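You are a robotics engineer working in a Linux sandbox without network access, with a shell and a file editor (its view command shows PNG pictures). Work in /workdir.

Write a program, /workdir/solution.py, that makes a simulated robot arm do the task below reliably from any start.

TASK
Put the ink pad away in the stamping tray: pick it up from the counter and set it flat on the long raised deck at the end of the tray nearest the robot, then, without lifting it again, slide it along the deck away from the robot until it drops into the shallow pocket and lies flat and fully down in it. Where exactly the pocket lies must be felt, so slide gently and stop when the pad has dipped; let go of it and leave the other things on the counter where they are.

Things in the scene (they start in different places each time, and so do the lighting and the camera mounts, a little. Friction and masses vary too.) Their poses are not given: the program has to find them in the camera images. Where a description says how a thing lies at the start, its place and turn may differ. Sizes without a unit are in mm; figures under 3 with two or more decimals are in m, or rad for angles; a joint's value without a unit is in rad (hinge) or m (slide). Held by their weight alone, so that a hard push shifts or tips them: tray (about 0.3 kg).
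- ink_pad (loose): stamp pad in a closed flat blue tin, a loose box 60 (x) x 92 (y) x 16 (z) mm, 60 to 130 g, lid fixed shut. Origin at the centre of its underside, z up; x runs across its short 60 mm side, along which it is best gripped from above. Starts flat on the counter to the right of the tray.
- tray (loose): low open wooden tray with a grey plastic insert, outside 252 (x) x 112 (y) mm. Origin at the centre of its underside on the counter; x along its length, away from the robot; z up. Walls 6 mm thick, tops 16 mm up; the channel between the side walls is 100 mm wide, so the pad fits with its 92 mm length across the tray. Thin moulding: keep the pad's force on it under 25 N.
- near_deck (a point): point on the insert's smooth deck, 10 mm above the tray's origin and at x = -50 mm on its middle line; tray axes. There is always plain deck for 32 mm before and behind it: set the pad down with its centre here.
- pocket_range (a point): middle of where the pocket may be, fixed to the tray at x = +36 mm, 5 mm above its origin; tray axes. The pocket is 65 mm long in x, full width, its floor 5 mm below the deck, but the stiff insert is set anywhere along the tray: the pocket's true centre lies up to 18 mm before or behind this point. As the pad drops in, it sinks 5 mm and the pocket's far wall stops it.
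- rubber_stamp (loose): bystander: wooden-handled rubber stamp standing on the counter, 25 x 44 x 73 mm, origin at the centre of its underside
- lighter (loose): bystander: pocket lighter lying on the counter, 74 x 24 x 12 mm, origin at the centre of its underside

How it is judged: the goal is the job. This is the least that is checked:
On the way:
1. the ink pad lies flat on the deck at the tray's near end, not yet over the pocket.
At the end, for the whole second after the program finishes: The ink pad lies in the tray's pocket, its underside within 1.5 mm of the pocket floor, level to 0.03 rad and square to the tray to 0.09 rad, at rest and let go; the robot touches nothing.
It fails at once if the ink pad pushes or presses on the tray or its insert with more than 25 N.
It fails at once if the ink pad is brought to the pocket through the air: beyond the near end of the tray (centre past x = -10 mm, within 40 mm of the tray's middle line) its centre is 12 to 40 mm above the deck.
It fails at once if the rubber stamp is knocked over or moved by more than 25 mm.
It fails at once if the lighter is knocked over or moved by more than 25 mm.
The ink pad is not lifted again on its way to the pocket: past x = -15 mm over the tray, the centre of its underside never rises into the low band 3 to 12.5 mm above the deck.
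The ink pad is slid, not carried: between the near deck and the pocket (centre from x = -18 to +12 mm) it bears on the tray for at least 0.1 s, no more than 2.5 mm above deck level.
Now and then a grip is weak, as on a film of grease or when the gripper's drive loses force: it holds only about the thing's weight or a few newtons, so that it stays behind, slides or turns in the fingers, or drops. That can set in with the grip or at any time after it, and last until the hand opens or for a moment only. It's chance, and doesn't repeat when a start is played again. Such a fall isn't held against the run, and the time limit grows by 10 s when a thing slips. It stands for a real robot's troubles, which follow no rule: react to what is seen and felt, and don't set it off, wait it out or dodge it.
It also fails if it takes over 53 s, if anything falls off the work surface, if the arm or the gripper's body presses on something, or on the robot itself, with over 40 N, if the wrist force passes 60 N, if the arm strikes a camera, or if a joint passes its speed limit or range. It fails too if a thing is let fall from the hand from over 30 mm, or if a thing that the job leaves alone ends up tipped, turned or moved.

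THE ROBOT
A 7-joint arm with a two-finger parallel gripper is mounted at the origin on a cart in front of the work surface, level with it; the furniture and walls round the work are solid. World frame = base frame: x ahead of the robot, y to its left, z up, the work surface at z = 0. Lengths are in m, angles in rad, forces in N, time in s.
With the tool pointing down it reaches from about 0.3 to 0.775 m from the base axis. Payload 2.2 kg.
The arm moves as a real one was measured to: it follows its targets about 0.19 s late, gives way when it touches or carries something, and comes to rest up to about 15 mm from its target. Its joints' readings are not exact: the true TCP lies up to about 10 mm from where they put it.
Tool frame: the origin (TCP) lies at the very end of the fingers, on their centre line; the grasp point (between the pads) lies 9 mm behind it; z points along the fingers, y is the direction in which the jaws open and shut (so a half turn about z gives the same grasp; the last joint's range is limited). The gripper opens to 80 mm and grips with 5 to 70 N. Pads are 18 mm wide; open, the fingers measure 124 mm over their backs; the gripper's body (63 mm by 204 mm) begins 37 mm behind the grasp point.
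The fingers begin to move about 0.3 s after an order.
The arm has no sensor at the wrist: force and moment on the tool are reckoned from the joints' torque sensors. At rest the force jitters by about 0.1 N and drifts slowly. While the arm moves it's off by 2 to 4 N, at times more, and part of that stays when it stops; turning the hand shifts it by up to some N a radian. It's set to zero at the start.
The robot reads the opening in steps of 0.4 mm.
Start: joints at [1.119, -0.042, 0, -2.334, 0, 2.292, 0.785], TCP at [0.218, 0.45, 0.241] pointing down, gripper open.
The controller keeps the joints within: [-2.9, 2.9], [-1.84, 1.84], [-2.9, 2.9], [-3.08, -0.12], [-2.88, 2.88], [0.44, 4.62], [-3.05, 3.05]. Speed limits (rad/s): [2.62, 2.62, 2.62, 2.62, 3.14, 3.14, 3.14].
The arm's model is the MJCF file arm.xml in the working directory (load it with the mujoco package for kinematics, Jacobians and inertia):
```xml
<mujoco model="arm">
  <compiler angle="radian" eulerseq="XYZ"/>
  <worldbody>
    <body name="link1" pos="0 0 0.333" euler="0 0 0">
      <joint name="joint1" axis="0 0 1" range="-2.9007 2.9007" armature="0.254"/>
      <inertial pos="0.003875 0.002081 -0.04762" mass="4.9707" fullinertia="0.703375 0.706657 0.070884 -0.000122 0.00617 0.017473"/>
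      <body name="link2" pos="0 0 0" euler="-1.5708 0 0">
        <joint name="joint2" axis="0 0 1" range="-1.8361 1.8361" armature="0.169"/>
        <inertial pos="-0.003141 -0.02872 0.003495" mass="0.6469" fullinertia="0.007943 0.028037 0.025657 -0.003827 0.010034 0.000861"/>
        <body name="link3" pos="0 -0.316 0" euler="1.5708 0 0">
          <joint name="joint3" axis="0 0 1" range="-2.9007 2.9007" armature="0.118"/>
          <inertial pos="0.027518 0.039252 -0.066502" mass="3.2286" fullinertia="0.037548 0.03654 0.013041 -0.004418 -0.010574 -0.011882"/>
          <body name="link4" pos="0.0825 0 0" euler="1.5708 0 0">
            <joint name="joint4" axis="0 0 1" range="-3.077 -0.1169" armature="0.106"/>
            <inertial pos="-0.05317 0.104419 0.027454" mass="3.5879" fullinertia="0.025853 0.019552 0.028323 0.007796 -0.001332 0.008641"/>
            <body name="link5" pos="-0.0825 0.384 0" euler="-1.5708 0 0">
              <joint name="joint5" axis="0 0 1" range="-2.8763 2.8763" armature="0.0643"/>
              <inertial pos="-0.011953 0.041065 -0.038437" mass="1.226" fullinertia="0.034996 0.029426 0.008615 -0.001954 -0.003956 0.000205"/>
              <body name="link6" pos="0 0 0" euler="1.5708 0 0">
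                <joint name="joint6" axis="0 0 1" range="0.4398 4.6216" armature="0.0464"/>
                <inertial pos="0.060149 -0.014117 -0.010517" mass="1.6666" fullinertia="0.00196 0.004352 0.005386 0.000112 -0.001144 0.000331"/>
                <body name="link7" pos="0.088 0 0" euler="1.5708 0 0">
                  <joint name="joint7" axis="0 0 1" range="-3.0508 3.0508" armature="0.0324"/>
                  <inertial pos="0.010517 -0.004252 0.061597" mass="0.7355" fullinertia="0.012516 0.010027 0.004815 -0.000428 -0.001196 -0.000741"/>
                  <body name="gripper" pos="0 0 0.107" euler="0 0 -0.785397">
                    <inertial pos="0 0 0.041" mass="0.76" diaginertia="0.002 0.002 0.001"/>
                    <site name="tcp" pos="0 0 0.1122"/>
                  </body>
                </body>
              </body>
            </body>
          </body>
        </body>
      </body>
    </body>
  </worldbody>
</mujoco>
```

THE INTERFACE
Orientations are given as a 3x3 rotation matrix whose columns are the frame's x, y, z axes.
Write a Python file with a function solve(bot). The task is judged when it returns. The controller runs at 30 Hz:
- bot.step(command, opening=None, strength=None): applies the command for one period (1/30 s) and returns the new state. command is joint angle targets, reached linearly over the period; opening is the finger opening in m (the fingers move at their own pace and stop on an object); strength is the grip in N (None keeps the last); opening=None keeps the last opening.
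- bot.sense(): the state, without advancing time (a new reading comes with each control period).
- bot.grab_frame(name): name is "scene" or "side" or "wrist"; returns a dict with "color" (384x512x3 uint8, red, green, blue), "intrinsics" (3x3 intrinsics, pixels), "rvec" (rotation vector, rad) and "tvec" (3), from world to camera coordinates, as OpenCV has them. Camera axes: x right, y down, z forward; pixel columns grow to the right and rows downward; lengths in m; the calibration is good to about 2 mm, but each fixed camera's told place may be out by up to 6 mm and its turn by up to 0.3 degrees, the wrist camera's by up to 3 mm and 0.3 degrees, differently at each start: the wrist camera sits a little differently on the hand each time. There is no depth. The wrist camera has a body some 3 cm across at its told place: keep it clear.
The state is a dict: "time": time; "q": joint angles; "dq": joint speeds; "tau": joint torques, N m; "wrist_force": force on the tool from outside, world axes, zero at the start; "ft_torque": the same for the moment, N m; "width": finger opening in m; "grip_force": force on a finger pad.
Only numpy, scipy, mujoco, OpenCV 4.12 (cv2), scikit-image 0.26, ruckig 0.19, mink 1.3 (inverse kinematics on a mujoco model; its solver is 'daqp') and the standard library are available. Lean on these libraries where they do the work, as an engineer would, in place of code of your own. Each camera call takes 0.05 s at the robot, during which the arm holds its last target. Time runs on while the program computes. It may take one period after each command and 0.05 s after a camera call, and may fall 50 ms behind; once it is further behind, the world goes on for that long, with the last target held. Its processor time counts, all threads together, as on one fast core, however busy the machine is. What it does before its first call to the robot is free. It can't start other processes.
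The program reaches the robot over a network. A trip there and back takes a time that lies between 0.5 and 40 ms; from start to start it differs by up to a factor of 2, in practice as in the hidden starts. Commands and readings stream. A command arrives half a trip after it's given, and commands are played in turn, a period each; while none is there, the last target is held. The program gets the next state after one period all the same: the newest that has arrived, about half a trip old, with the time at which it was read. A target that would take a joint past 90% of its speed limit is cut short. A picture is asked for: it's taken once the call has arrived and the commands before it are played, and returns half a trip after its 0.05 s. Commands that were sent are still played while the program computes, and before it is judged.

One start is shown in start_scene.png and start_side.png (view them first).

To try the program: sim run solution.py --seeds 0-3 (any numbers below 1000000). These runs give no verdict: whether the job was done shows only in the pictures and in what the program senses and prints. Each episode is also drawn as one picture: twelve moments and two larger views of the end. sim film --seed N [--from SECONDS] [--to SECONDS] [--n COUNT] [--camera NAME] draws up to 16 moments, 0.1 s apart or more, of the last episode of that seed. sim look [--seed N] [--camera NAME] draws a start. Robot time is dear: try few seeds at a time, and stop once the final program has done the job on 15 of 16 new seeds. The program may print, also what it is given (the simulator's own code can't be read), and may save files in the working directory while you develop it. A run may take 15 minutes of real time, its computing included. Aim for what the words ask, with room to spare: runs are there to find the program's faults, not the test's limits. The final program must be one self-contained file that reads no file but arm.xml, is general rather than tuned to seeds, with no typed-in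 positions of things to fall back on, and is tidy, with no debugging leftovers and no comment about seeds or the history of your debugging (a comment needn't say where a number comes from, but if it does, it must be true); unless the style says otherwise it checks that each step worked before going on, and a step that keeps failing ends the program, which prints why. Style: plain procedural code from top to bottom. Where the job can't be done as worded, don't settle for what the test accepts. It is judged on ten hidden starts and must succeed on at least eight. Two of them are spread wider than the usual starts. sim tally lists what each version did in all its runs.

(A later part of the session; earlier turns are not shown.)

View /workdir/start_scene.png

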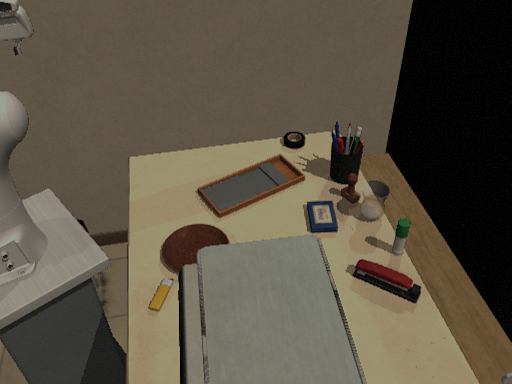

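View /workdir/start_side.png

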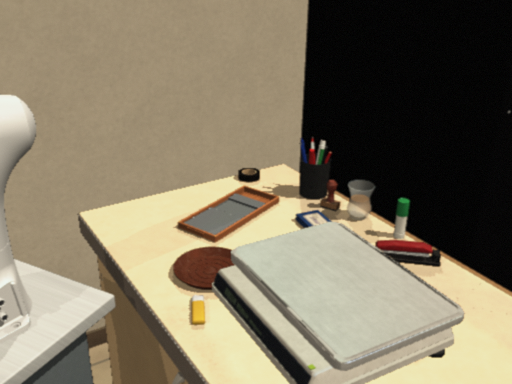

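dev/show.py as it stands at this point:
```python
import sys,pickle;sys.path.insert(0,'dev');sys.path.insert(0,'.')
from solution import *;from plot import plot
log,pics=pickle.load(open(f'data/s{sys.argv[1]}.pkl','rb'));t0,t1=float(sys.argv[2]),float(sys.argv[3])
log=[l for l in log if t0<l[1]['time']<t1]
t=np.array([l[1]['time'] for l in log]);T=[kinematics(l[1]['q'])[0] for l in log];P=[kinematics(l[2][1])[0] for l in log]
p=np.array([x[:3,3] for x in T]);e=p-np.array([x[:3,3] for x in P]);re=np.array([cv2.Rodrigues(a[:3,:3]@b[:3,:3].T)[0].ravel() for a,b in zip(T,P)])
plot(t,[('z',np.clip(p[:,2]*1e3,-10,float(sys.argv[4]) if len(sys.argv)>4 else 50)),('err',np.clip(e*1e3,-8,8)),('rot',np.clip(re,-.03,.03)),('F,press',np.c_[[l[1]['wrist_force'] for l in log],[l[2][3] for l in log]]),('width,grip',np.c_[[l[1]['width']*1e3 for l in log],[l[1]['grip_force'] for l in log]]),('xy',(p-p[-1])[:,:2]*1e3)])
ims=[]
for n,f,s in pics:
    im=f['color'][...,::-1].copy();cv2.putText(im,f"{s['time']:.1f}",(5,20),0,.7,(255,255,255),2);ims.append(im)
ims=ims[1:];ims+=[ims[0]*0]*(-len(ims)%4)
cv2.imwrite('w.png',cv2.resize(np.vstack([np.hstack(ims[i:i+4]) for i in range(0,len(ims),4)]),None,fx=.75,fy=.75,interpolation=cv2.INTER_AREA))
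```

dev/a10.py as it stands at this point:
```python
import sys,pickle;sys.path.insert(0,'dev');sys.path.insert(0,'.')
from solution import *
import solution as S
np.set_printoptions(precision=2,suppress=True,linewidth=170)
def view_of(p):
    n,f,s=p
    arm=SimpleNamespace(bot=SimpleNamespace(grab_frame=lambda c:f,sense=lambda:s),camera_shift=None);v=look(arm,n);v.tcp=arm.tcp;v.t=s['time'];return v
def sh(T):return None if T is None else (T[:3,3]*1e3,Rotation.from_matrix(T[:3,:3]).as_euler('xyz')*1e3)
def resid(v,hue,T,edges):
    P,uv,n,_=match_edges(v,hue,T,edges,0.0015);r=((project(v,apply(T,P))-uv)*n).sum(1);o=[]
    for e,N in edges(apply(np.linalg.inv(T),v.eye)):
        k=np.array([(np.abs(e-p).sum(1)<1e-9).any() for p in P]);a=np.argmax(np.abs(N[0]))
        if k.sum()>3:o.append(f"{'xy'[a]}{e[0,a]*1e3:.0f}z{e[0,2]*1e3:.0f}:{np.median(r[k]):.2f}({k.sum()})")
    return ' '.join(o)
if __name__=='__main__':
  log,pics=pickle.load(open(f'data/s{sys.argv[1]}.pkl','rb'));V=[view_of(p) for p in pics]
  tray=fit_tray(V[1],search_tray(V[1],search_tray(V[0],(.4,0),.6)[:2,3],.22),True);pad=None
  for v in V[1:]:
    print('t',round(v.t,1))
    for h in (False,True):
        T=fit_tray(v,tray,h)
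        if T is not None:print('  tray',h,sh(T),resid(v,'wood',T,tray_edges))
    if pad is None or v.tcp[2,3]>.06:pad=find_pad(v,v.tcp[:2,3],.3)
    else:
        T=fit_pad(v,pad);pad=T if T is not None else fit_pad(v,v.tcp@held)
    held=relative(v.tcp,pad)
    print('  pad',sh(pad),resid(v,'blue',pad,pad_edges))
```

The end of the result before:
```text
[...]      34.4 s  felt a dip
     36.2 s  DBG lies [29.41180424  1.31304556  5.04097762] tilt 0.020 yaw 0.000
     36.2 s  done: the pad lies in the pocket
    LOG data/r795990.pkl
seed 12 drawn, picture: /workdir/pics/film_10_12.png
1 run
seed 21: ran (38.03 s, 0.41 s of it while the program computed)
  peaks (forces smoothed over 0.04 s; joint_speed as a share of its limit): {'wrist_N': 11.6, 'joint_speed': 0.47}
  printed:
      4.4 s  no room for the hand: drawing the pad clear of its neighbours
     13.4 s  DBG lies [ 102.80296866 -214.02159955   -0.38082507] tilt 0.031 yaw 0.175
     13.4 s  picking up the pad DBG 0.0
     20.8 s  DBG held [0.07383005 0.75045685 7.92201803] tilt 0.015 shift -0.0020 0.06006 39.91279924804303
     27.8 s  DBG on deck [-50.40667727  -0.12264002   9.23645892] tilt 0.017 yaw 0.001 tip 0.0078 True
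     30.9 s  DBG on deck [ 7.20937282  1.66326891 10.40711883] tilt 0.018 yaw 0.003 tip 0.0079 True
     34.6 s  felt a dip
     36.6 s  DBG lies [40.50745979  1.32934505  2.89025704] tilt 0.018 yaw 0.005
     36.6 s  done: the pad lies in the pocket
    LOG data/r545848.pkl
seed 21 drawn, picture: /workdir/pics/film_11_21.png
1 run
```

```bash
cd /workdir; python dev/show.py 21 4 37; python dev/a10.py 21 2>&1| tail -22
```

View /workdir/pics/film_10_12.png

View /workdir/m.png

View /workdir/w.png

```text
Traceback (most recent call last):
  File "/workdir/dev/a10.py", line 17, in <module>
    tray=fit_tray(V[1],search_tray(V[1],search_tray(V[0],(.4,0),.6)[:2,3],.22),True);pad=None
  File "/workdir/solution.py", line 420, in fit_tray
    view.hue["wood"][silhouette(view, pad, PAD, 0.0)] = np.nan
                     ~~~~~~~~~~^^^^^^^^^^^^^^^^^^^^^
  File "/workdir/solution.py", line 294, in silhouette
    outline = project(view, apply(T, corners(size + [margin, margin, 0]))).astype(np.int32)
                            ~~~~~^^^^^^^^^^^^^^^^^^^^^^^^^^^^^^^^^^^^^^^^
  File "/workdir/solution.py", line 67, in apply
    return points @ T[:3, :3].T + T[:3, 3]
                    ~^^^^^^^^
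TypeError: 'bool' object is not subscriptable
```

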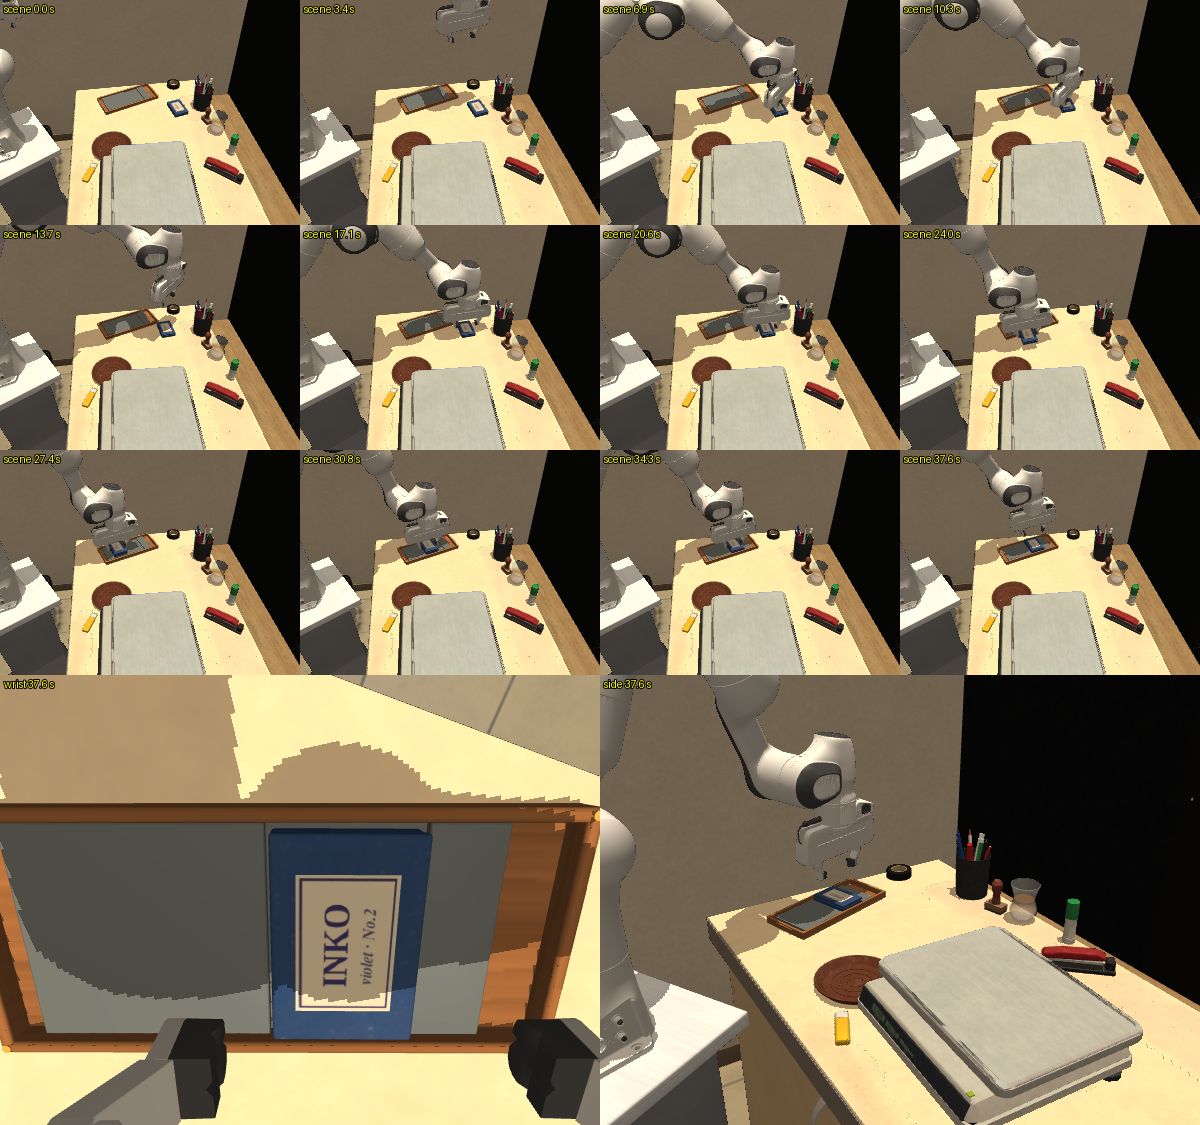

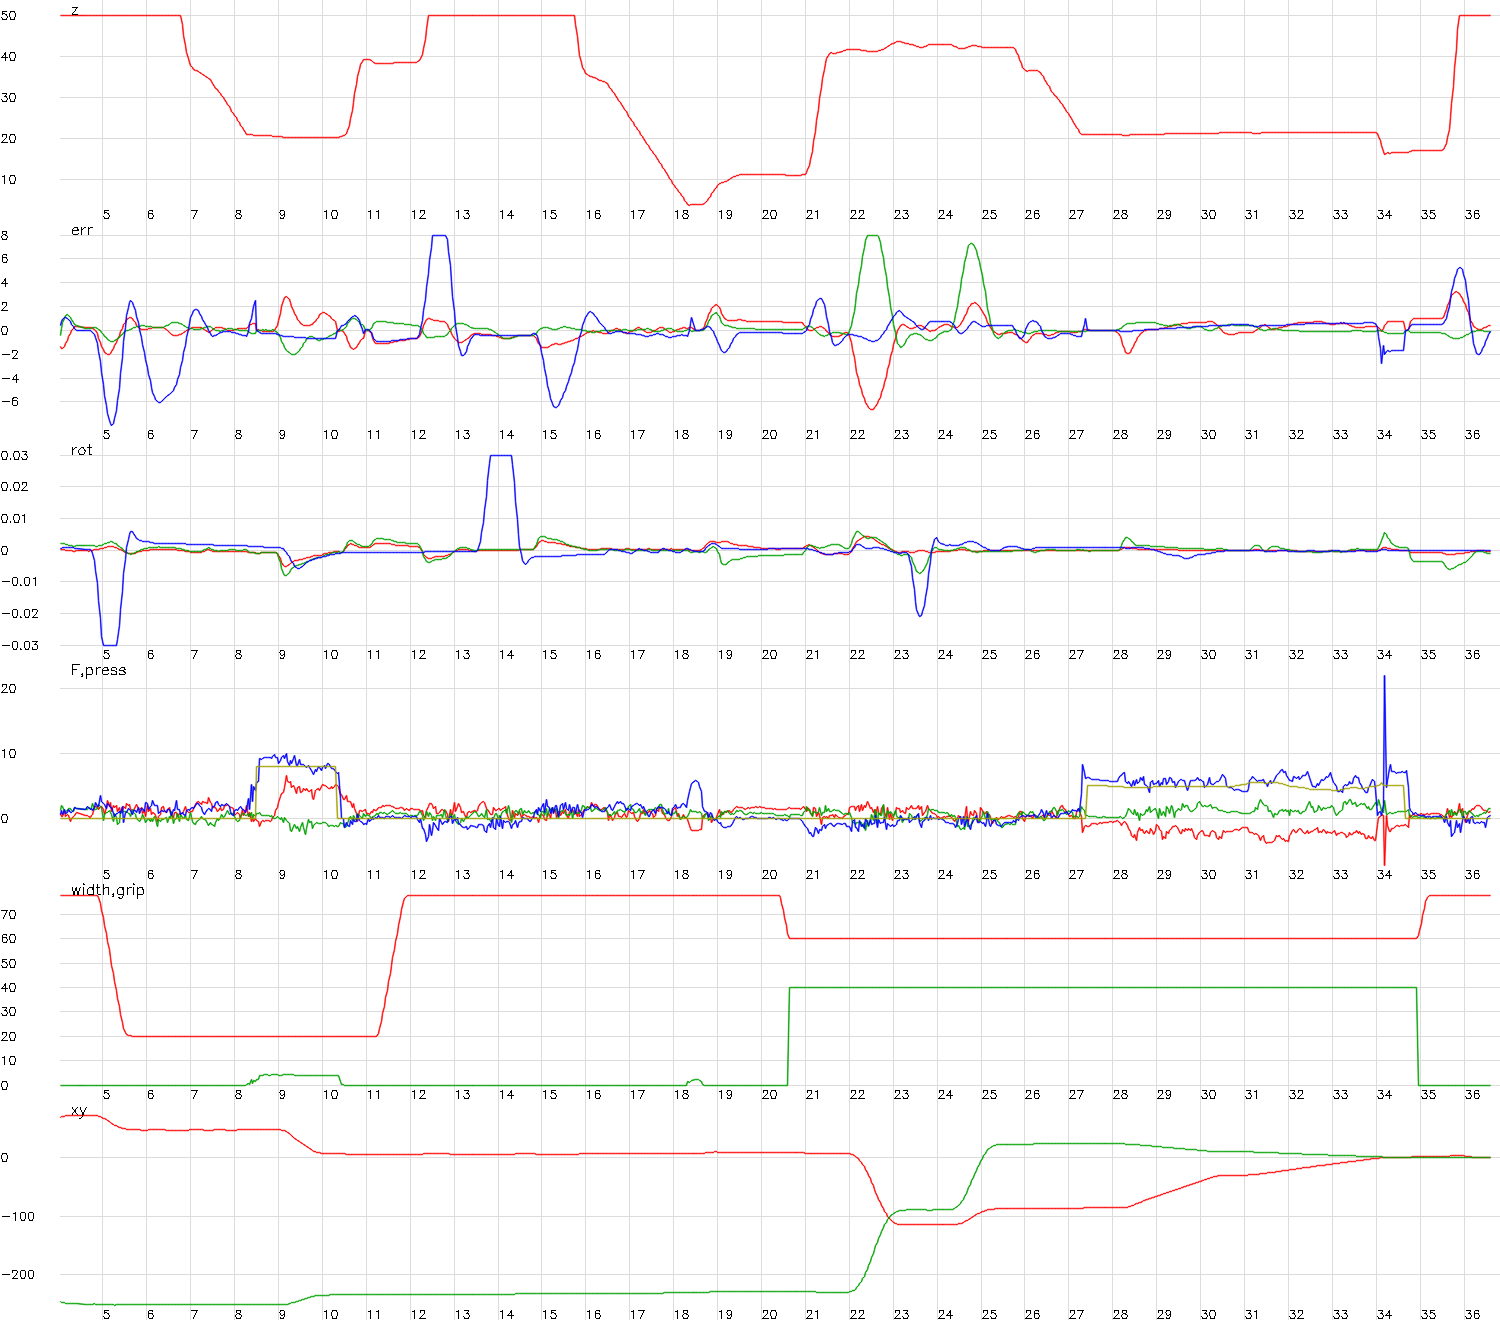

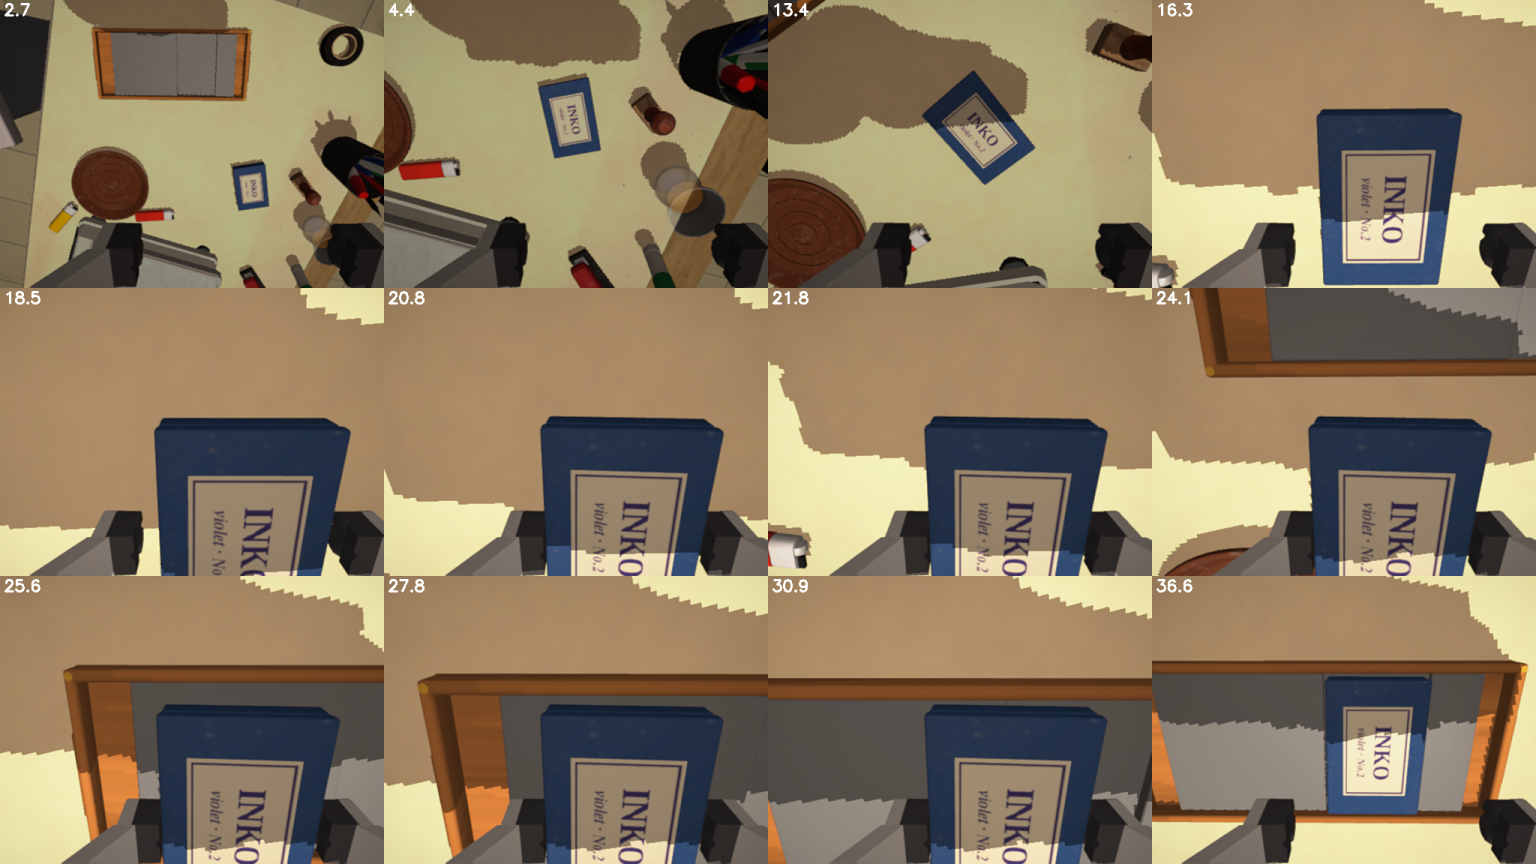

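```bash
cd /workdir; cat > dev/a12.py <<'E'
import sys;sys.path.insert(0,'dev')
from a10 import *
for sd in sys.argv[1:]:
  print('seed',sd)
  log,pics=pickle.load(open(f'data/s{sd}.pkl','rb'));V=[view_of(p) for p in pics]
  tray=fit_tray(V[1],search_tray(V[1],search_tray(V[0],(.4,0),.6)[:2,3],.22));pad=None;print(sh(tray))
  for v in V[1:]:
    if pad is None or v.tcp[2,3]>.06:pad=find_pad(v,v.tcp[:2,3],.3)
    else:
        T=fit_pad(v,pad);pad=T if T is not None else fit_pad(v,v.tcp@held)
    held=relative(v.tcp,pad)
    print(round(v.t,1),'pad',sh(pad),resid(v,'blue',pad,pad_edges) if v.tcp[2,3]>.06 else '')
    T=fit_tray(v,tray,pad,.016)
    if T is not None:print('      tray',sh(T),resid(v,'wood',T,tray_edges));tray=T
E
python dev/a12.py 21 12
```

```text
seed 21
(array([ 476.06, -102.25,    3.85]), array([  -0.  ,   -0.  , -254.91]))
2.7 pad (array([ 564.08, -354.73,    6.3 ]), array([ 31.3 ,  34.96, -66.03])) x-29z0:-0.39(30) x-20z16:-0.26(20) x30z16:-0.05(30) x20z16:0.09(20) y-46z16:0.05(12) y-31z16:-0.12(20) y45z0:0.34(12) y31z16:0.04(20)
      tray (array([ 476.05, -102.25,    3.85]), array([  -0.  ,   -0.  , -254.92])) x-126z14:-0.09(24) x126z14:-0.23(24) y-56z14:0.00(50) y-50z10:-0.22(16) y56z13:-0.02(50) y50z10:-0.53(16)
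4.4 pad (array([ 561.36, -354.22,    4.37]), array([ -3.52,  23.62, -66.63])) x-30z16:-0.07(30) x-20z16:0.16(20) x30z16:0.02(30) x20z16:0.32(20) y-46z16:0.86(12) y-31z16:0.10(20) y45z0:0.29(12) y31z16:0.06(20)
13.4 pad (array([ 521.57, -335.28,    3.46]), array([  1.43,  31.1 , -79.58])) x-30z16:-0.04(30) x-20z16:0.19(20) x30z16:-0.18(30) x20z16:0.01(20) y-46z16:0.88(12) y-31z16:0.06(20) y45z0:0.34(12) y31z16:0.03(20)
16.3 pad (array([ 522.3 , -333.3 ,    4.21]), array([ -0.19,   2.54, -69.57])) 
18.5 pad (array([ 521.78, -332.63,    5.77]), array([-19.83,  62.15, -74.35])) 
20.8 pad (array([ 522.52, -333.24,    5.11]), array([-17.84,  45.67, -72.76])) 
21.8 pad (array([ 521.42, -333.61,   34.86]), array([-20.33,  45.81, -74.72])) 
24.1 pad (array([ 401.09, -193.51,   36.91]), array([   0.28,  -17.34, -252.47])) 
      tray (array([475.34, -94.37,   3.85]), array([  -0.  ,   -0.  , -246.84])) x-126z14:0.04(7) y-56z13:-0.18(29) y-50z10:-0.44(16)
25.6 pad (array([427.79, -82.11,  36.26]), array([   3.45,  -18.04, -246.03])) 
      tray (array([476.5 , -94.07,   3.85]), array([  -0.  ,   -0.  , -246.59])) x-126z14:-0.01(21) y56z0:0.34(30) y50z14:0.35(24)
27.8 pad (array([429.13, -81.81,  15.07]), array([  -5.72,  -15.63, -244.2 ])) 
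      tray (array([476.79, -93.97,   3.85]), array([  -0.  ,   -0.  , -245.52])) x-126z14:-0.04(18) y56z0:0.26(27) y50z14:0.47(21)
30.9 pad (array([485.14, -95.37,  15.48]), array([  -6.73,  -16.54, -245.62])) 
      tray (array([476.47, -95.24,   3.85]), array([  -0.  ,   -0.  , -248.12])) y56z0:0.65(32) y50z14:0.34(35)
36.6 pad (array([ 516.71, -105.11,    8.37]), array([  11.25,  -13.7 , -245.03])) x-30z16:-0.74(30) x-20z16:-0.30(20) x30z16:0.09(30) x20z16:0.36(20) y-46z16:0.28(12) y-31z16:0.09(20) y45z0:0.22(12) y31z16:-0.00(20)
      tray (array([478.12, -97.05,   3.85]), array([  -0.  ,   -0.  , -250.02])) x125z15:-0.04(21) y-55z15:-0.82(41) y-50z10:-1.77(8) y56z0:0.18(45) y50z13:0.33(33)
seed 12
(array([518.15, -87.87,   4.8 ]), array([  -0.  ,   -0.  , -208.17]))
2.7 pad (array([ 642.88, -280.32,    4.9 ]), array([  33.19,   -3.7 , -298.77])) x-29z0:-0.20(30) x-20z16:-0.13(20) x30z16:-0.06(30) x20z16:0.06(20) y-46z16:0.25(12) y-31z16:-0.03(20) y45z0:0.40(12) y31z16:-0.08(20)
      tray (array([518.15, -87.87,   4.8 ]), array([  -0.  ,   -0.  , -208.13])) x-126z14:-0.23(24) x126z14:-0.39(24) y-56z13:0.08(50) y-50z10:-0.22(16) y56z13:-0.02(50) y50z10:-0.40(16)
4.3 pad (array([ 642.11, -278.57,    5.61]), array([  -8.58,  -12.09, -310.19])) x-30z16:0.02(30) x-20z16:0.48(20) x30z16:-0.11(30) x20z16:0.11(20) y-46z16:0.78(12) y-31z16:0.04(20) y45z0:0.48(12) y31z16:0.09(20)
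      tray (array([516.9 , -86.98,   4.8 ]), array([  -0.  ,   -0.  , -205.06])) x126z0:0.02(5) y-56z0:-0.03(35) y-50z13:-0.02(30)
13.8 pad (array([ 622.06, -224.12,    6.01]), array([  30.1 ,    2.26, -422.88])) x-29z0:-0.32(30) x-20z16:-0.03(20) x30z16:-0.09(30) x20z16:0.37(20) y-46z16:0.43(12) y-31z16:-0.13(20) y46z16:0.65(12) y31z16:0.07(20)
      tray (array([518.82, -85.53,   4.8 ]), array([  -0.  ,   -0.  , -203.03])) x126z14:-0.06(15) y-56z0:-0.08(24) y-50z13:-0.12(16)
16.7 pad (array([ 623.03, -222.54,    5.4 ]), array([  -1.62,  -14.97, -428.09])) 
18.9 pad (array([ 623.  , -222.06,    5.65]), array([  -8.83,   -2.67, -428.83])) 
21.1 pad (array([ 623.02, -222.2 ,    5.6 ]), array([  -7.19,   -7.14, -427.74])) 
22.1 pad (array([ 622.32, -221.88,   35.57]), array([  -7.5 ,   -5.92, -427.42])) 
24.6 pad (array([ 446.94, -181.85,   36.72]), array([  -7.72,   -7.59, -208.89])) 
      tray (array([519.21, -79.97,   4.8 ]), array([  -0. ,   -0. , -198.9])) x-126z14:-0.01(7) y-56z13:-0.17(28) y-50z10:-0.94(16)
26.1 pad (array([470.4 , -70.01,  36.15]), array([  -6.53,   -8.8 , -198.09])) 
      tray (array([520.01, -79.63,   4.8 ]), array([  -0.  ,   -0.  , -197.59])) x-126z14:0.08(21) y56z0:0.27(30) y50z14:0.44(24)
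28.4 pad (array([472.22, -69.78,  14.15]), array([   1.56,   -9.64, -197.41])) 
      tray (array([520.31, -79.52,   4.8 ]), array([  -0.  ,   -0.  , -198.14])) x-126z15:0.07(19) y56z0:0.32(27) y50z14:0.63(21)
31.5 pad (array([528.17, -80.48,  14.53]), array([  -1.11,   -8.46, -199.1 ])) 
      tray (array([520.09, -80.6 ,   4.8 ]), array([  -0. ,   -0. , -200.2])) y56z0:0.78(32) y50z14:0.29(35)
36.2 pad (array([550.84, -86.87,   9.58]), array([   7.96,  -18.93, -199.86])) x-30z16:-0.10(30) x-20z16:-0.04(20) x30z16:-0.22(30) x20z16:-0.16(20) y-46z16:0.27(12) y-31z16:0.00(20) y45z0:0.24(12) y31z16:0.05(20)
      tray (array([521.56, -82.25,   4.8 ]), array([  -0.  ,   -0.  , -200.09])) x125z15:-0.03(16) y-55z15:-1.23(40) y-50z10:-1.31(8) y56z0:0.16(47) y50z13:0.57(40)
```

```bash
cd /workdir; cat > dev/a13.py <<'E'
import sys;sys.path.insert(0,'dev')
from a10 import *
ims=[]
for sd in sys.argv[1:]:
  print('seed',sd)
  log,pics=pickle.load(open(f'data/s{sd}.pkl','rb'));V=[view_of(p) for p in pics];print(V[1].K.ravel(),sh(relative(V[1].tcp,np.linalg.inv(V[1].T))))
  for v in V[2:]:
    if v.tcp[2,3]>.06:pad=find_pad(v,v.tcp[:2,3],.3)
    else:
        T=fit_pad(v,pose(pad[:3,3],yaw_of(pad)));pad=T if T is not None else fit_pad(v,v.tcp@held)
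    pad=facing(pad,v.tcp[:3,0]);held=relative(v.tcp,pad)
    print(round(v.t,1),sh(pad),resid(v,'blue',pad,pad_edges))
    if sd=='21' and (18<v.t<21 or v.t>30):
        P,uv,n,_=match_edges(v,'blue',pad,pad_edges,.0015);im=cv2.resize(v.rgb[...,::-1].astype(np.uint8),None,fx=2,fy=2)
        for u in project(v,apply(pad,P)):cv2.circle(im,tuple((u*2+.5).round().astype(int)),1,(0,0,255),-1)
        ims.append(im[200:,200:])
cv2.imwrite('m.png',np.vstack([np.hstack(ims[:2]),np.hstack(ims[2:4])]))
E
python dev/a13.py 21 12 0
```

View /workdir/m.png

```text
seed 21
[354.72   0.   254.34   0.   354.72 194.48   0.     0.     1.  ] (array([ 73.85, -18.92, -92.27]), array([-349.9 ,   -0.66, 1570.29]))
4.4 (array([ 561.36, -354.22,    4.37]), array([ -3.52,  23.62, -66.63])) x-30z16:-0.07(30) x-20z16:0.16(20) x30z16:0.02(30) x20z16:0.32(20) y-46z16:0.86(12) y-31z16:0.10(20) y45z0:0.29(12) y31z16:0.06(20)
13.4 (array([ 521.57, -335.28,    3.46]), array([  1.43,  31.1 , -79.58])) x-30z16:-0.04(30) x-20z16:0.19(20) x30z16:-0.18(30) x20z16:0.01(20) y-46z16:0.88(12) y-31z16:0.06(20) y45z0:0.34(12) y31z16:0.03(20)
16.3 (array([ 522.31, -333.31,    4.2 ]), array([ -0.34,   1.6 , -69.53])) x-30z16:-0.46(30) x-20z16:-0.95(20) x30z16:0.24(30) x20z16:0.87(20) y-46z16:1.45(12) y-31z16:0.12(20) y45z0:0.09(12) y31z16:-0.03(20)
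18.5 (array([ 521.77, -332.63,    5.78]), array([-19.89,  62.39, -74.4 ])) x-30z16:-0.26(18) x-20z16:-0.23(13) x30z16:0.17(19) x20z16:0.24(14) y45z0:-0.07(12) y31z16:-0.11(20)
20.8 (array([ 522.55, -333.25,    5.05]), array([-17.26,  43.12, -72.51])) x-30z16:-0.28(21) x-20z16:-0.19(16) x30z16:0.21(21) x20z16:0.27(16) y45z0:-0.36(12) y31z16:-0.19(20)
21.8 (array([ 521.43, -333.6 ,   34.86]), array([-20.13,  45.7 , -74.71])) x-30z16:-0.26(21) x-20z16:-0.17(16) x30z16:0.18(21) x20z16:0.29(16) y45z0:-0.43(12) y31z16:-0.24(20)
24.1 (array([ 401.09, -193.51,   36.9 ]), array([   0.36,  -17.64, -252.39])) x-30z16:-0.29(21) x-20z16:-0.21(16) x30z16:0.33(21) x20z16:0.22(15) y45z0:-0.36(12) y31z16:-0.20(20)
25.6 (array([427.79, -82.11,  36.26]), array([   3.56,  -18.08, -246.03])) x-30z16:-0.31(21) x-20z16:-0.22(16) x30z16:0.20(21) x20z16:0.23(16) y45z0:-0.45(12) y31z16:-0.29(20)
27.8 (array([429.13, -81.82,  15.07]), array([  -6.12,  -16.28, -244.12])) x-30z16:-0.39(21) x-20z16:-0.24(16) x30z16:0.22(21) x20z16:0.22(15) y45z0:-0.34(12) y31z16:-0.30(20)
30.9 (array([485.14, -95.38,  15.48]), array([  -6.75,  -16.55, -245.62])) x-30z16:-0.39(21) x-20z16:-0.23(16) x30z16:0.19(21) x20z16:0.22(15) y45z0:-0.26(12) y31z16:-0.35(20)
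36.6 (array([ 516.71, -105.11,    8.37]), array([  11.25,  -13.7 , -245.03])) x-30z16:-0.74(30) x-20z16:-0.30(20) x30z16:0.09(30) x20z16:0.36(20) y-46z16:0.28(12) y-31z16:0.09(20) y45z0:0.22(12) y31z16:-0.00(20)
seed 12
[354.72   0.   254.34   0.   354.72 194.48   0.     0.     1.  ] (array([ 73.63, -18.88, -92.29]), array([-349.9 ,   -0.6 , 1570.42]))
4.3 (array([ 642.11, -278.57,    5.61]), array([  -8.58,  -12.09, -310.19])) x-30z16:0.02(30) x-20z16:0.48(20) x30z16:-0.11(30) x20z16:0.11(20) y-46z16:0.78(12) y-31z16:0.04(20) y45z0:0.48(12) y31z16:0.09(20)
13.8 (array([ 622.06, -224.12,    6.01]), array([  30.1 ,    2.26, -422.88])) x-29z0:-0.32(30) x-20z16:-0.03(20) x30z16:-0.09(30) x20z16:0.37(20) y-46z16:0.43(12) y-31z16:-0.13(20) y46z16:0.65(12) y31z16:0.07(20)
16.7 (array([ 623.03, -222.54,    5.4 ]), array([  -1.69,  -14.94, -428.13])) x-30z16:-0.13(30) x-20z16:-0.04(20) x30z16:-0.12(30) x20z16:-0.01(20) y-46z16:1.23(12) y-31z16:0.10(20) y45z0:-0.02(12) y31z16:-0.07(20)
18.9 (array([ 622.99, -222.06,    5.66]), array([  -8.98,   -2.06, -428.93])) x-30z16:0.06(19) x-20z16:0.03(14) x30z16:-0.02(19) x20z16:-0.03(14) y45z0:-0.41(12) y31z16:-0.18(20)
21.1 (array([ 623.02, -222.2 ,    5.6 ]), array([  -7.12,   -7.08, -427.74])) x-30z16:0.07(21) x-20z16:0.04(16) x30z16:0.03(21) x20z16:-0.04(16) y45z0:-0.37(12) y31z16:-0.16(20)
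22.1 (array([ 622.33, -221.88,   35.56]), array([  -7.46,   -5.98, -427.4 ])) x-30z16:0.06(21) x-20z16:0.04(16) x30z16:0.11(21) x20z16:-0.04(16) y45z0:-0.37(12) y31z16:-0.17(20)
24.6 (array([ 446.93, -181.85,   36.73]), array([  -7.74,   -7.52, -208.9 ])) x-30z16:0.09(21) x-20z16:0.04(16) x30z16:0.07(21) x20z16:-0.02(16) y45z0:-0.39(12) y31z16:-0.15(20)
26.1 (array([470.4 , -70.01,  36.15]), array([  -6.53,   -8.85, -198.09])) x-30z16:0.07(21) x-20z16:-0.00(16) x30z16:0.00(21) x20z16:-0.09(16) y45z0:-0.41(12) y31z16:-0.14(20)
28.4 (array([472.22, -69.78,  14.15]), array([   1.56,   -9.63, -197.42])) x-30z16:0.02(21) x-20z16:-0.04(16) x30z16:-0.03(21) x20z16:-0.06(16) y45z0:-0.35(12) y31z16:-0.20(20)
31.5 (array([528.17, -80.48,  14.52]), array([  -1.11,   -8.45, -199.1 ])) x-30z16:-0.01(21) x-20z16:-0.07(16) x30z16:-0.02(21) x20z16:-0.06(16) y45z0:-0.37(12) y31z16:-0.18(20)
36.2 (array([550.84, -86.87,   9.58]), array([   7.96,  -18.93, -199.86])) x-30z16:-0.10(30) x-20z16:-0.04(20) x30z16:-0.22(30) x20z16:-0.16(20) y-46z16:0.27(12) y-31z16:0.00(20) y45z0:0.24(12) y31z16:0.05(20)
seed 0
[354.72   0.   254.34   0.   354.72 194.48   0.     0.     1.  ] (array([ 73.64, -18.87, -92.41]), array([-349.92,   -0.37, 1570.45]))
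4.5 (array([ 480.17, -341.66,    5.28]), array([ 55.04,   7.15, 914.31])) x-30z16:-0.08(30) x-20z16:0.34(20) x29z0:-0.16(30) x20z16:0.10(20) y-46z16:0.76(12) y-31z16:0.01(20) y46z16:0.70(12) y31z16:0.06(20)
8.2 (array([ 479.59, -335.7 ,    4.08]), array([   16.12,   -12.83, -2209.23])) x-30z16:0.06(27) x-20z16:0.09(20) x30z16:-0.11(27) x20z16:-0.14(20) y-31z16:0.01(20) y45z0:-0.17(12) y31z16:-0.14(20)
10.5 (array([ 479.86, -335.11,    4.03]), array([   17.73,    -6.  , -2207.93])) x-30z16:0.10(15) x-20z16:0.11(10) x30z16:0.06(15) x20z16:0.04(10) y45z0:-0.39(12) y31z16:-0.18(20)
12.6 (array([ 479.61, -335.72,    4.28]), array([   14.61,    -5.37, -2207.41])) x-30z16:0.03(19) x-20z16:-0.04(14) x30z16:-0.08(19) x20z16:-0.03(14) y45z0:-0.45(12) y31z16:-0.21(20)
16.2 (array([ 484.29, -319.9 ,   32.62]), array([  16.38,   -6.56, -307.86])) x-30z16:0.06(19) x-20z16:-0.04(14) x30z16:0.03(19) x20z16:-0.05(14) y45z0:-0.35(12) y31z16:-0.14(20)
17.7 (array([ 516.48, -214.22,   32.99]), array([  17.73,   -9.04, -300.3 ])) x-30z16:-0.02(19) x-20z16:-0.09(14) x30z16:-0.03(19) x20z16:-0.04(14) y45z0:-0.34(12) y31z16:-0.14(20)
20.3 (array([ 521.18, -204.96,   14.06]), array([  -1.27,   -9.01, -281.95])) x-30z16:0.04(19) x-20z16:-0.08(14) x30z16:-0.09(19) x20z16:-0.07(14) y45z0:-0.26(12) y31z16:-0.12(20)
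30.1 (array([ 614.97, -232.58,    9.75]), array([   5.02,  -15.16, -287.41])) x-30z16:-0.06(30) x-20z16:-0.10(20) x30z16:-0.18(30) x20z16:-0.19(20) y-46z16:0.58(12) y-31z16:0.12(20) y45z0:0.07(12) y31z16:-0.05(20)
```

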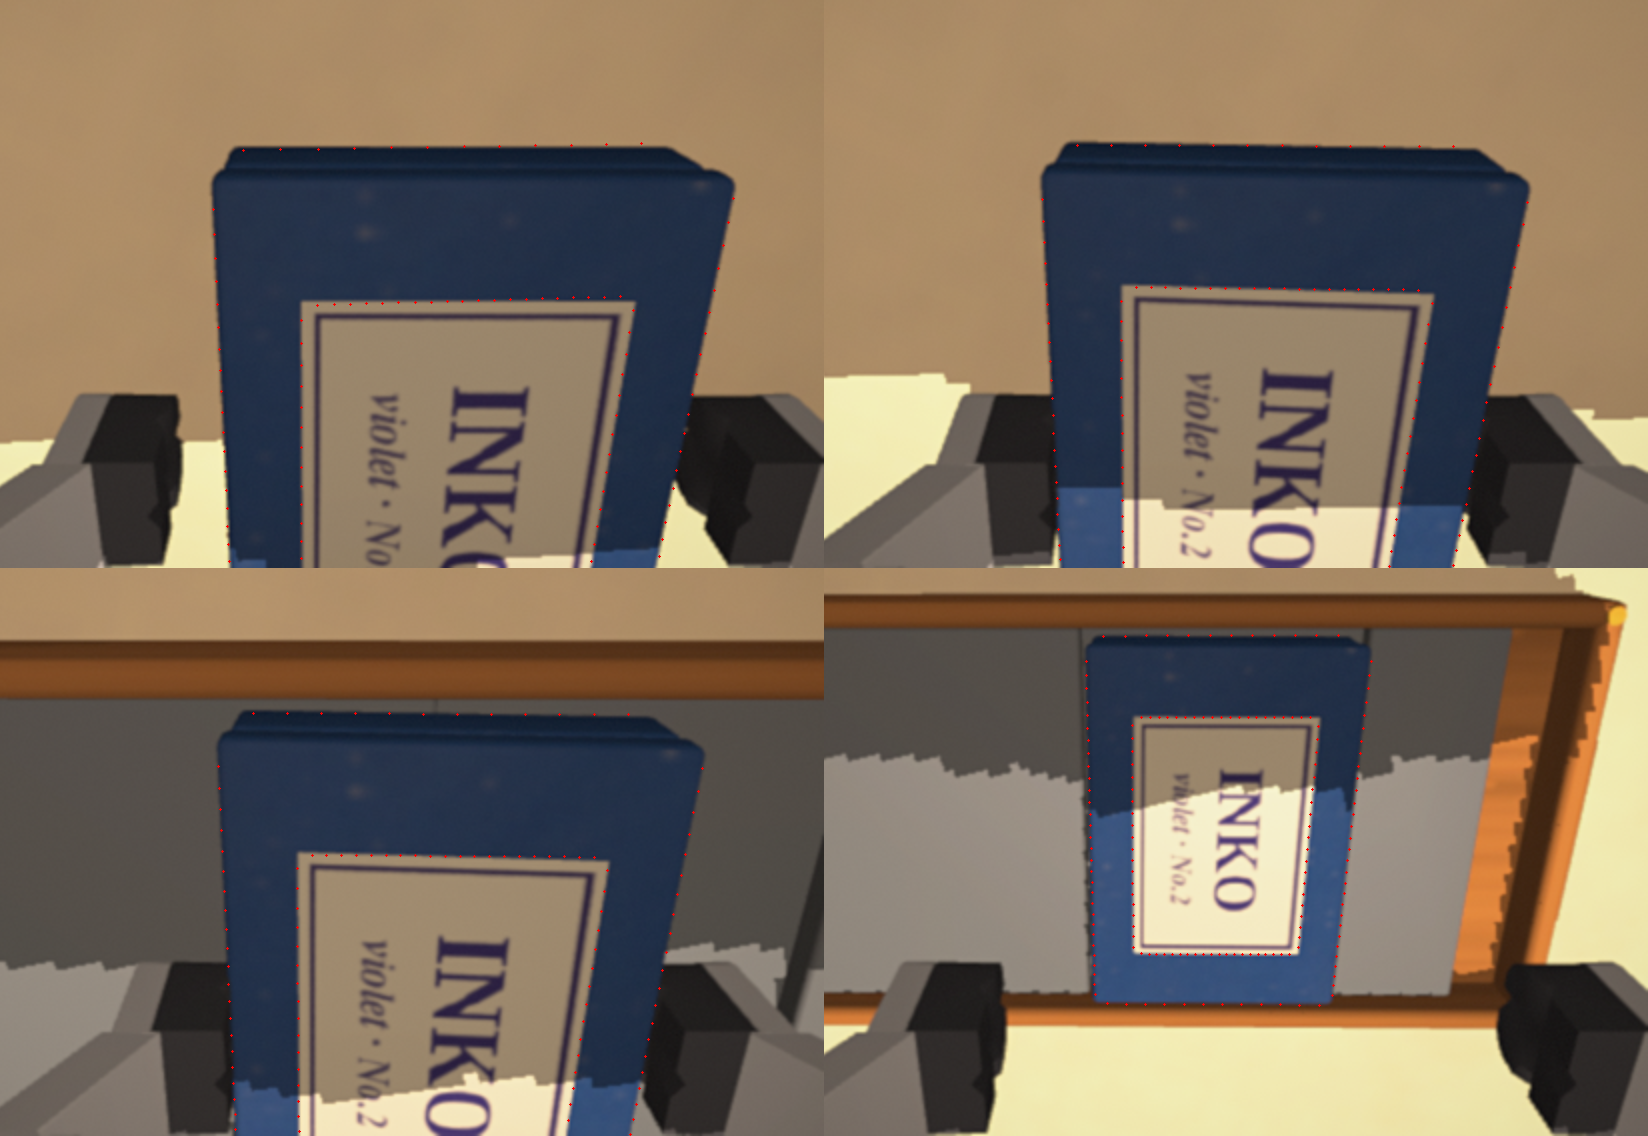

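```bash
cd /workdir; cat > dev/a14.py <<'E'
import sys;sys.path.insert(0,'dev')
from a10 import *
def lines(v,T,edges):
    P,uv,n,_=match_edges(v,'blue',T,edges,0.002);r=((project(v,apply(T,P))-uv)*n).sum(1);o=[]
    for e,N in edges(apply(np.linalg.inv(T),v.eye)):
        k=np.array([(np.abs(e-p).sum(1)<1e-9).any() for p in P]);a=np.argmax(np.abs(N[0]))
        if k.sum()>3:o.append(f"{'xy'[a]}{e[0,a]*1e3:.0f}:{np.median(r[k][:4]):.1f}>{np.median(r[k][-4:]):.1f}")
    return ' '.join(o)
ims=[]
for sd,ts in (('21',(16.3,18.5,20.8,24.1,36.6)),('12',(16.7,21.1,36.2)),('0',(8.2,12.6,30.1))):
  log,pics=pickle.load(open(f'data/s{sd}.pkl','rb'));V=[view_of(p) for p in pics]
  for v in V[2:]:
    if v.tcp[2,3]>.06:pad=find_pad(v,v.tcp[:2,3],.3)
    else:
        T=fit_pad(v,pose(pad[:3,3],yaw_of(pad)));pad=T if T is not None else fit_pad(v,v.tcp@held)
    pad=facing(pad,v.tcp[:3,0]);held=relative(v.tcp,pad)
    if min(abs(v.t-t) for t in ts)<.1:
        print(sd,round(v.t,1),sh(HAND_ON_PAD@held),lines(v,pad,pad_edges))
        T=fit(v,'blue',pad,lambda e:pad_edges(e)[::2],[.01,.01,.01,.05,.05,.1],(.002,)*4)
        if T is not None:print('     outline only',sh(HAND_ON_PAD@relative(v.tcp,T)),lines(v,T,pad_edges))
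        if v.t<17 and v.tcp[2,3]>.025:
            x=np.arange(-350,351)*1e-4;y=np.arange(-520,521)*1e-4
            ims.append(np.nan_to_num(sample(v.rgb,project(v,apply(T,np.dstack([*np.meshgrid(x,y),np.full((len(y),len(x)),.016)]))))).astype(np.uint8)[...,::-1])
cv2.imwrite('m.png',np.hstack(ims))
E
python dev/a14.py
```

```text
21 16.3 (array([  0.71,   2.12, -30.05]), array([-0.62,  1.61, 11.38])) x-30:-0.9>-0.0 x-20:-0.6>-1.3 x30:-0.2>0.6 x20:1.1>0.8 y-46:1.7>1.1 y-31:-0.2>0.3 y45:-0.3>0.3 y31:0.2>-0.1
     outline only (array([  0.83,   2.09, -30.44]), array([  0.24, -19.74,  11.55])) x-30:-0.6>0.3 x-20:-1.1>-1.6 x30:-0.6>0.3 x20:1.7>1.5 y-46:-0.1>1.2 y-31:1.2>0.4 y45:0.1>0.2 y31:-0.4>-0.1
21 18.5 (array([-0.68,  1.18,  2.02]), array([-19.85,  63.05,  -2.27])) x-30:-0.0>-0.5 x-20:-0.4>-0.2 x30:0.5>0.1 x20:0.2>0.3 y45:-1.2>1.1 y31:1.8>-2.1
     outline only (array([-0.09,  0.83,  0.53]), array([-14.38,  -1.85,   0.97])) x-30:-0.0>0.0 x-20:-1.6>-2.0 x30:0.2>0.1 x20:1.9>2.1 y45:-0.1>0.0 y31:-1.2>-1.2
21 20.8 (array([ 0.08, -0.75, -5.99]), array([  1.99, -17.6 ,   0.92])) x-30:-0.3>-0.4 x-20:0.0>-0.3 x30:0.3>0.2 x20:0.3>0.3 y45:-1.2>0.6 y31:1.1>-1.5
     outline only (array([ 0.44, -0.82, -6.76]), array([  6.56, -65.48,   1.97])) x-30:-0.2>-0.0 x-20:-1.0>-1.4 x30:0.1>0.0 x20:1.5>1.6 y45:-0.1>0.1 y31:-0.9>-0.9
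21 24.1 (array([ 0.02, -0.95, -5.9 ]), array([  0.68, -17.42,   1.06])) x-30:-0.3>-0.5 x-20:0.0>-0.3 x30:0.6>0.2 x20:0.2>0.3 y45:-1.2>0.6 y31:1.0>-1.4
     outline only (array([ 0.42, -1.04, -6.76]), array([  5.09, -68.49,   3.17])) x-30:-0.4>-0.0 x-20:-1.1>-1.5 x30:0.2>-0.1 x20:1.5>1.8 y45:-0.1>0.1 y31:-1.0>-1.0
21 36.6 (array([  1.35,  -1.32, -71.81]), array([ 11.36, -12.36,   3.79])) x-30:-1.1>-0.1 x-20:-0.1>-0.7 x30:-0.1>0.4 x20:0.4>0.3 y-46:0.7>0.4 y-31:-0.1>0.1 y45:-0.1>0.3 y31:0.2>-0.1
     outline only (array([  1.25,  -1.22, -71.56]), array([ 14.27, -33.01,   2.29])) x-30:-0.8>0.4 x-20:-1.0>-1.4 x30:-0.6>0.2 x20:1.0>0.8 y-46:0.0>0.6 y-31:0.2>-0.4 y45:0.2>0.2 y31:0.1>0.3
12 16.7 (array([  0.32,   1.54, -31.15]), array([ -2.2 , -15.21,  -5.1 ])) x-30:-0.5>0.3 x-20:0.1>-0.3 x30:-0.6>0.3 x20:0.2>-0.2 y-46:1.1>1.6 y-31:0.2>-0.0 y45:-0.1>0.0 y31:-0.1>-0.1
     outline only (array([  0.45,   1.57, -31.4 ]), array([ -0.11, -26.07,  -4.08])) x-30:-0.7>0.4 x-20:0.1>-0.4 x30:-0.6>0.2 x20:0.3>0.0 y-46:-0.0>1.2 y-31:1.1>0.2 y45:0.2>0.2 y31:-0.5>-0.1
12 21.1 (array([-0.28,  0.04, -6.09]), array([-7.7, -6.3,  1.2])) x-30:0.1>0.3 x-20:0.3>-0.2 x30:-0.1>0.4 x20:0.1>-0.1 y45:-0.4>-0.3 y31:-0.1>-0.4
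     outline only (array([-0.23,  0.07, -6.12]), array([-13.68, -11.18,   1.02])) x-30:0.2>0.0 x-20:0.2>-0.3 x30:0.1>0.0 x20:-0.0>0.0 y45:0.0>-0.0 y31:-1.1>-1.0
12 36.2 (array([ -0.02,  -0.4 , -69.74]), array([  8.01, -17.81,   1.46])) x-30:-0.3>0.0 x-20:0.2>-0.3 x30:-0.6>0.0 x20:-0.0>-0.3 y-46:0.0>0.3 y-31:0.2>-0.2 y45:0.1>0.4 y31:-0.0>0.0
     outline only (array([  0.03,  -0.4 , -69.67]), array([ 11.66, -21.54,   2.24])) x-30:-0.3>0.1 x-20:0.2>-0.3 x30:-0.5>0.2 x20:-0.1>-0.3 y-46:-0.0>0.3 y-31:0.2>-0.2 y45:0.0>0.3 y31:0.3>0.3
0 8.2 (array([ -4.  , -13.7 , -33.26]), array([ 61.98, -10.99,  14.35])) x-30:-0.1>0.3 x-20:0.2>-0.1 x30:-0.3>0.1 x20:-0.0>-0.3 y-31:0.0>-0.2 y45:-0.1>-0.2 y31:-0.2>-0.1
     outline only (array([ -4.02, -13.72, -33.12]), array([54.29, -6.36, 13.86])) x-30:0.0>-0.0 x-20:0.2>0.1 x30:0.0>0.0 x20:-0.3>-0.5 y-31:-0.6>-0.6 y45:-0.0>-0.0 y31:-0.6>-0.6
0 12.6 (array([ 1.01, -7.76, -7.04]), array([13.57, -5.26, -1.08])) x-30:0.0>0.2 x-20:-0.0>-0.3 x30:-0.1>0.4 x20:0.0>-0.2 y45:-0.6>-0.2 y31:0.0>-0.3
     outline only (array([ 1.06, -7.75, -7.08]), array([  6.63, -12.49,  -1.92])) x-30:0.1>0.0 x-20:-0.2>-0.4 x30:0.2>0.0 x20:0.0>0.1 y45:-0.0>-0.0 y31:-1.1>-1.0
0 30.1 (array([  0.57,  -8.6 , -70.5 ]), array([  4.96, -13.39,  -2.35])) x-30:-0.3>0.2 x-20:0.2>-0.1 x30:-0.7>0.2 x20:-0.0>-0.3 y-46:0.4>0.8 y-31:0.4>0.0 y45:-0.2>0.1 y31:-0.1>0.0
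     outline only (array([  0.65,  -8.46, -70.55]), array([  6.18, -16.67,  -1.32])) x-30:-0.4>0.2 x-20:0.3>-0.1 x30:-0.5>0.3 x20:-0.1>-0.4 y-46:0.0>0.5 y-31:0.8>0.3 y45:-0.0>0.2 y31:-0.4>-0.3
```

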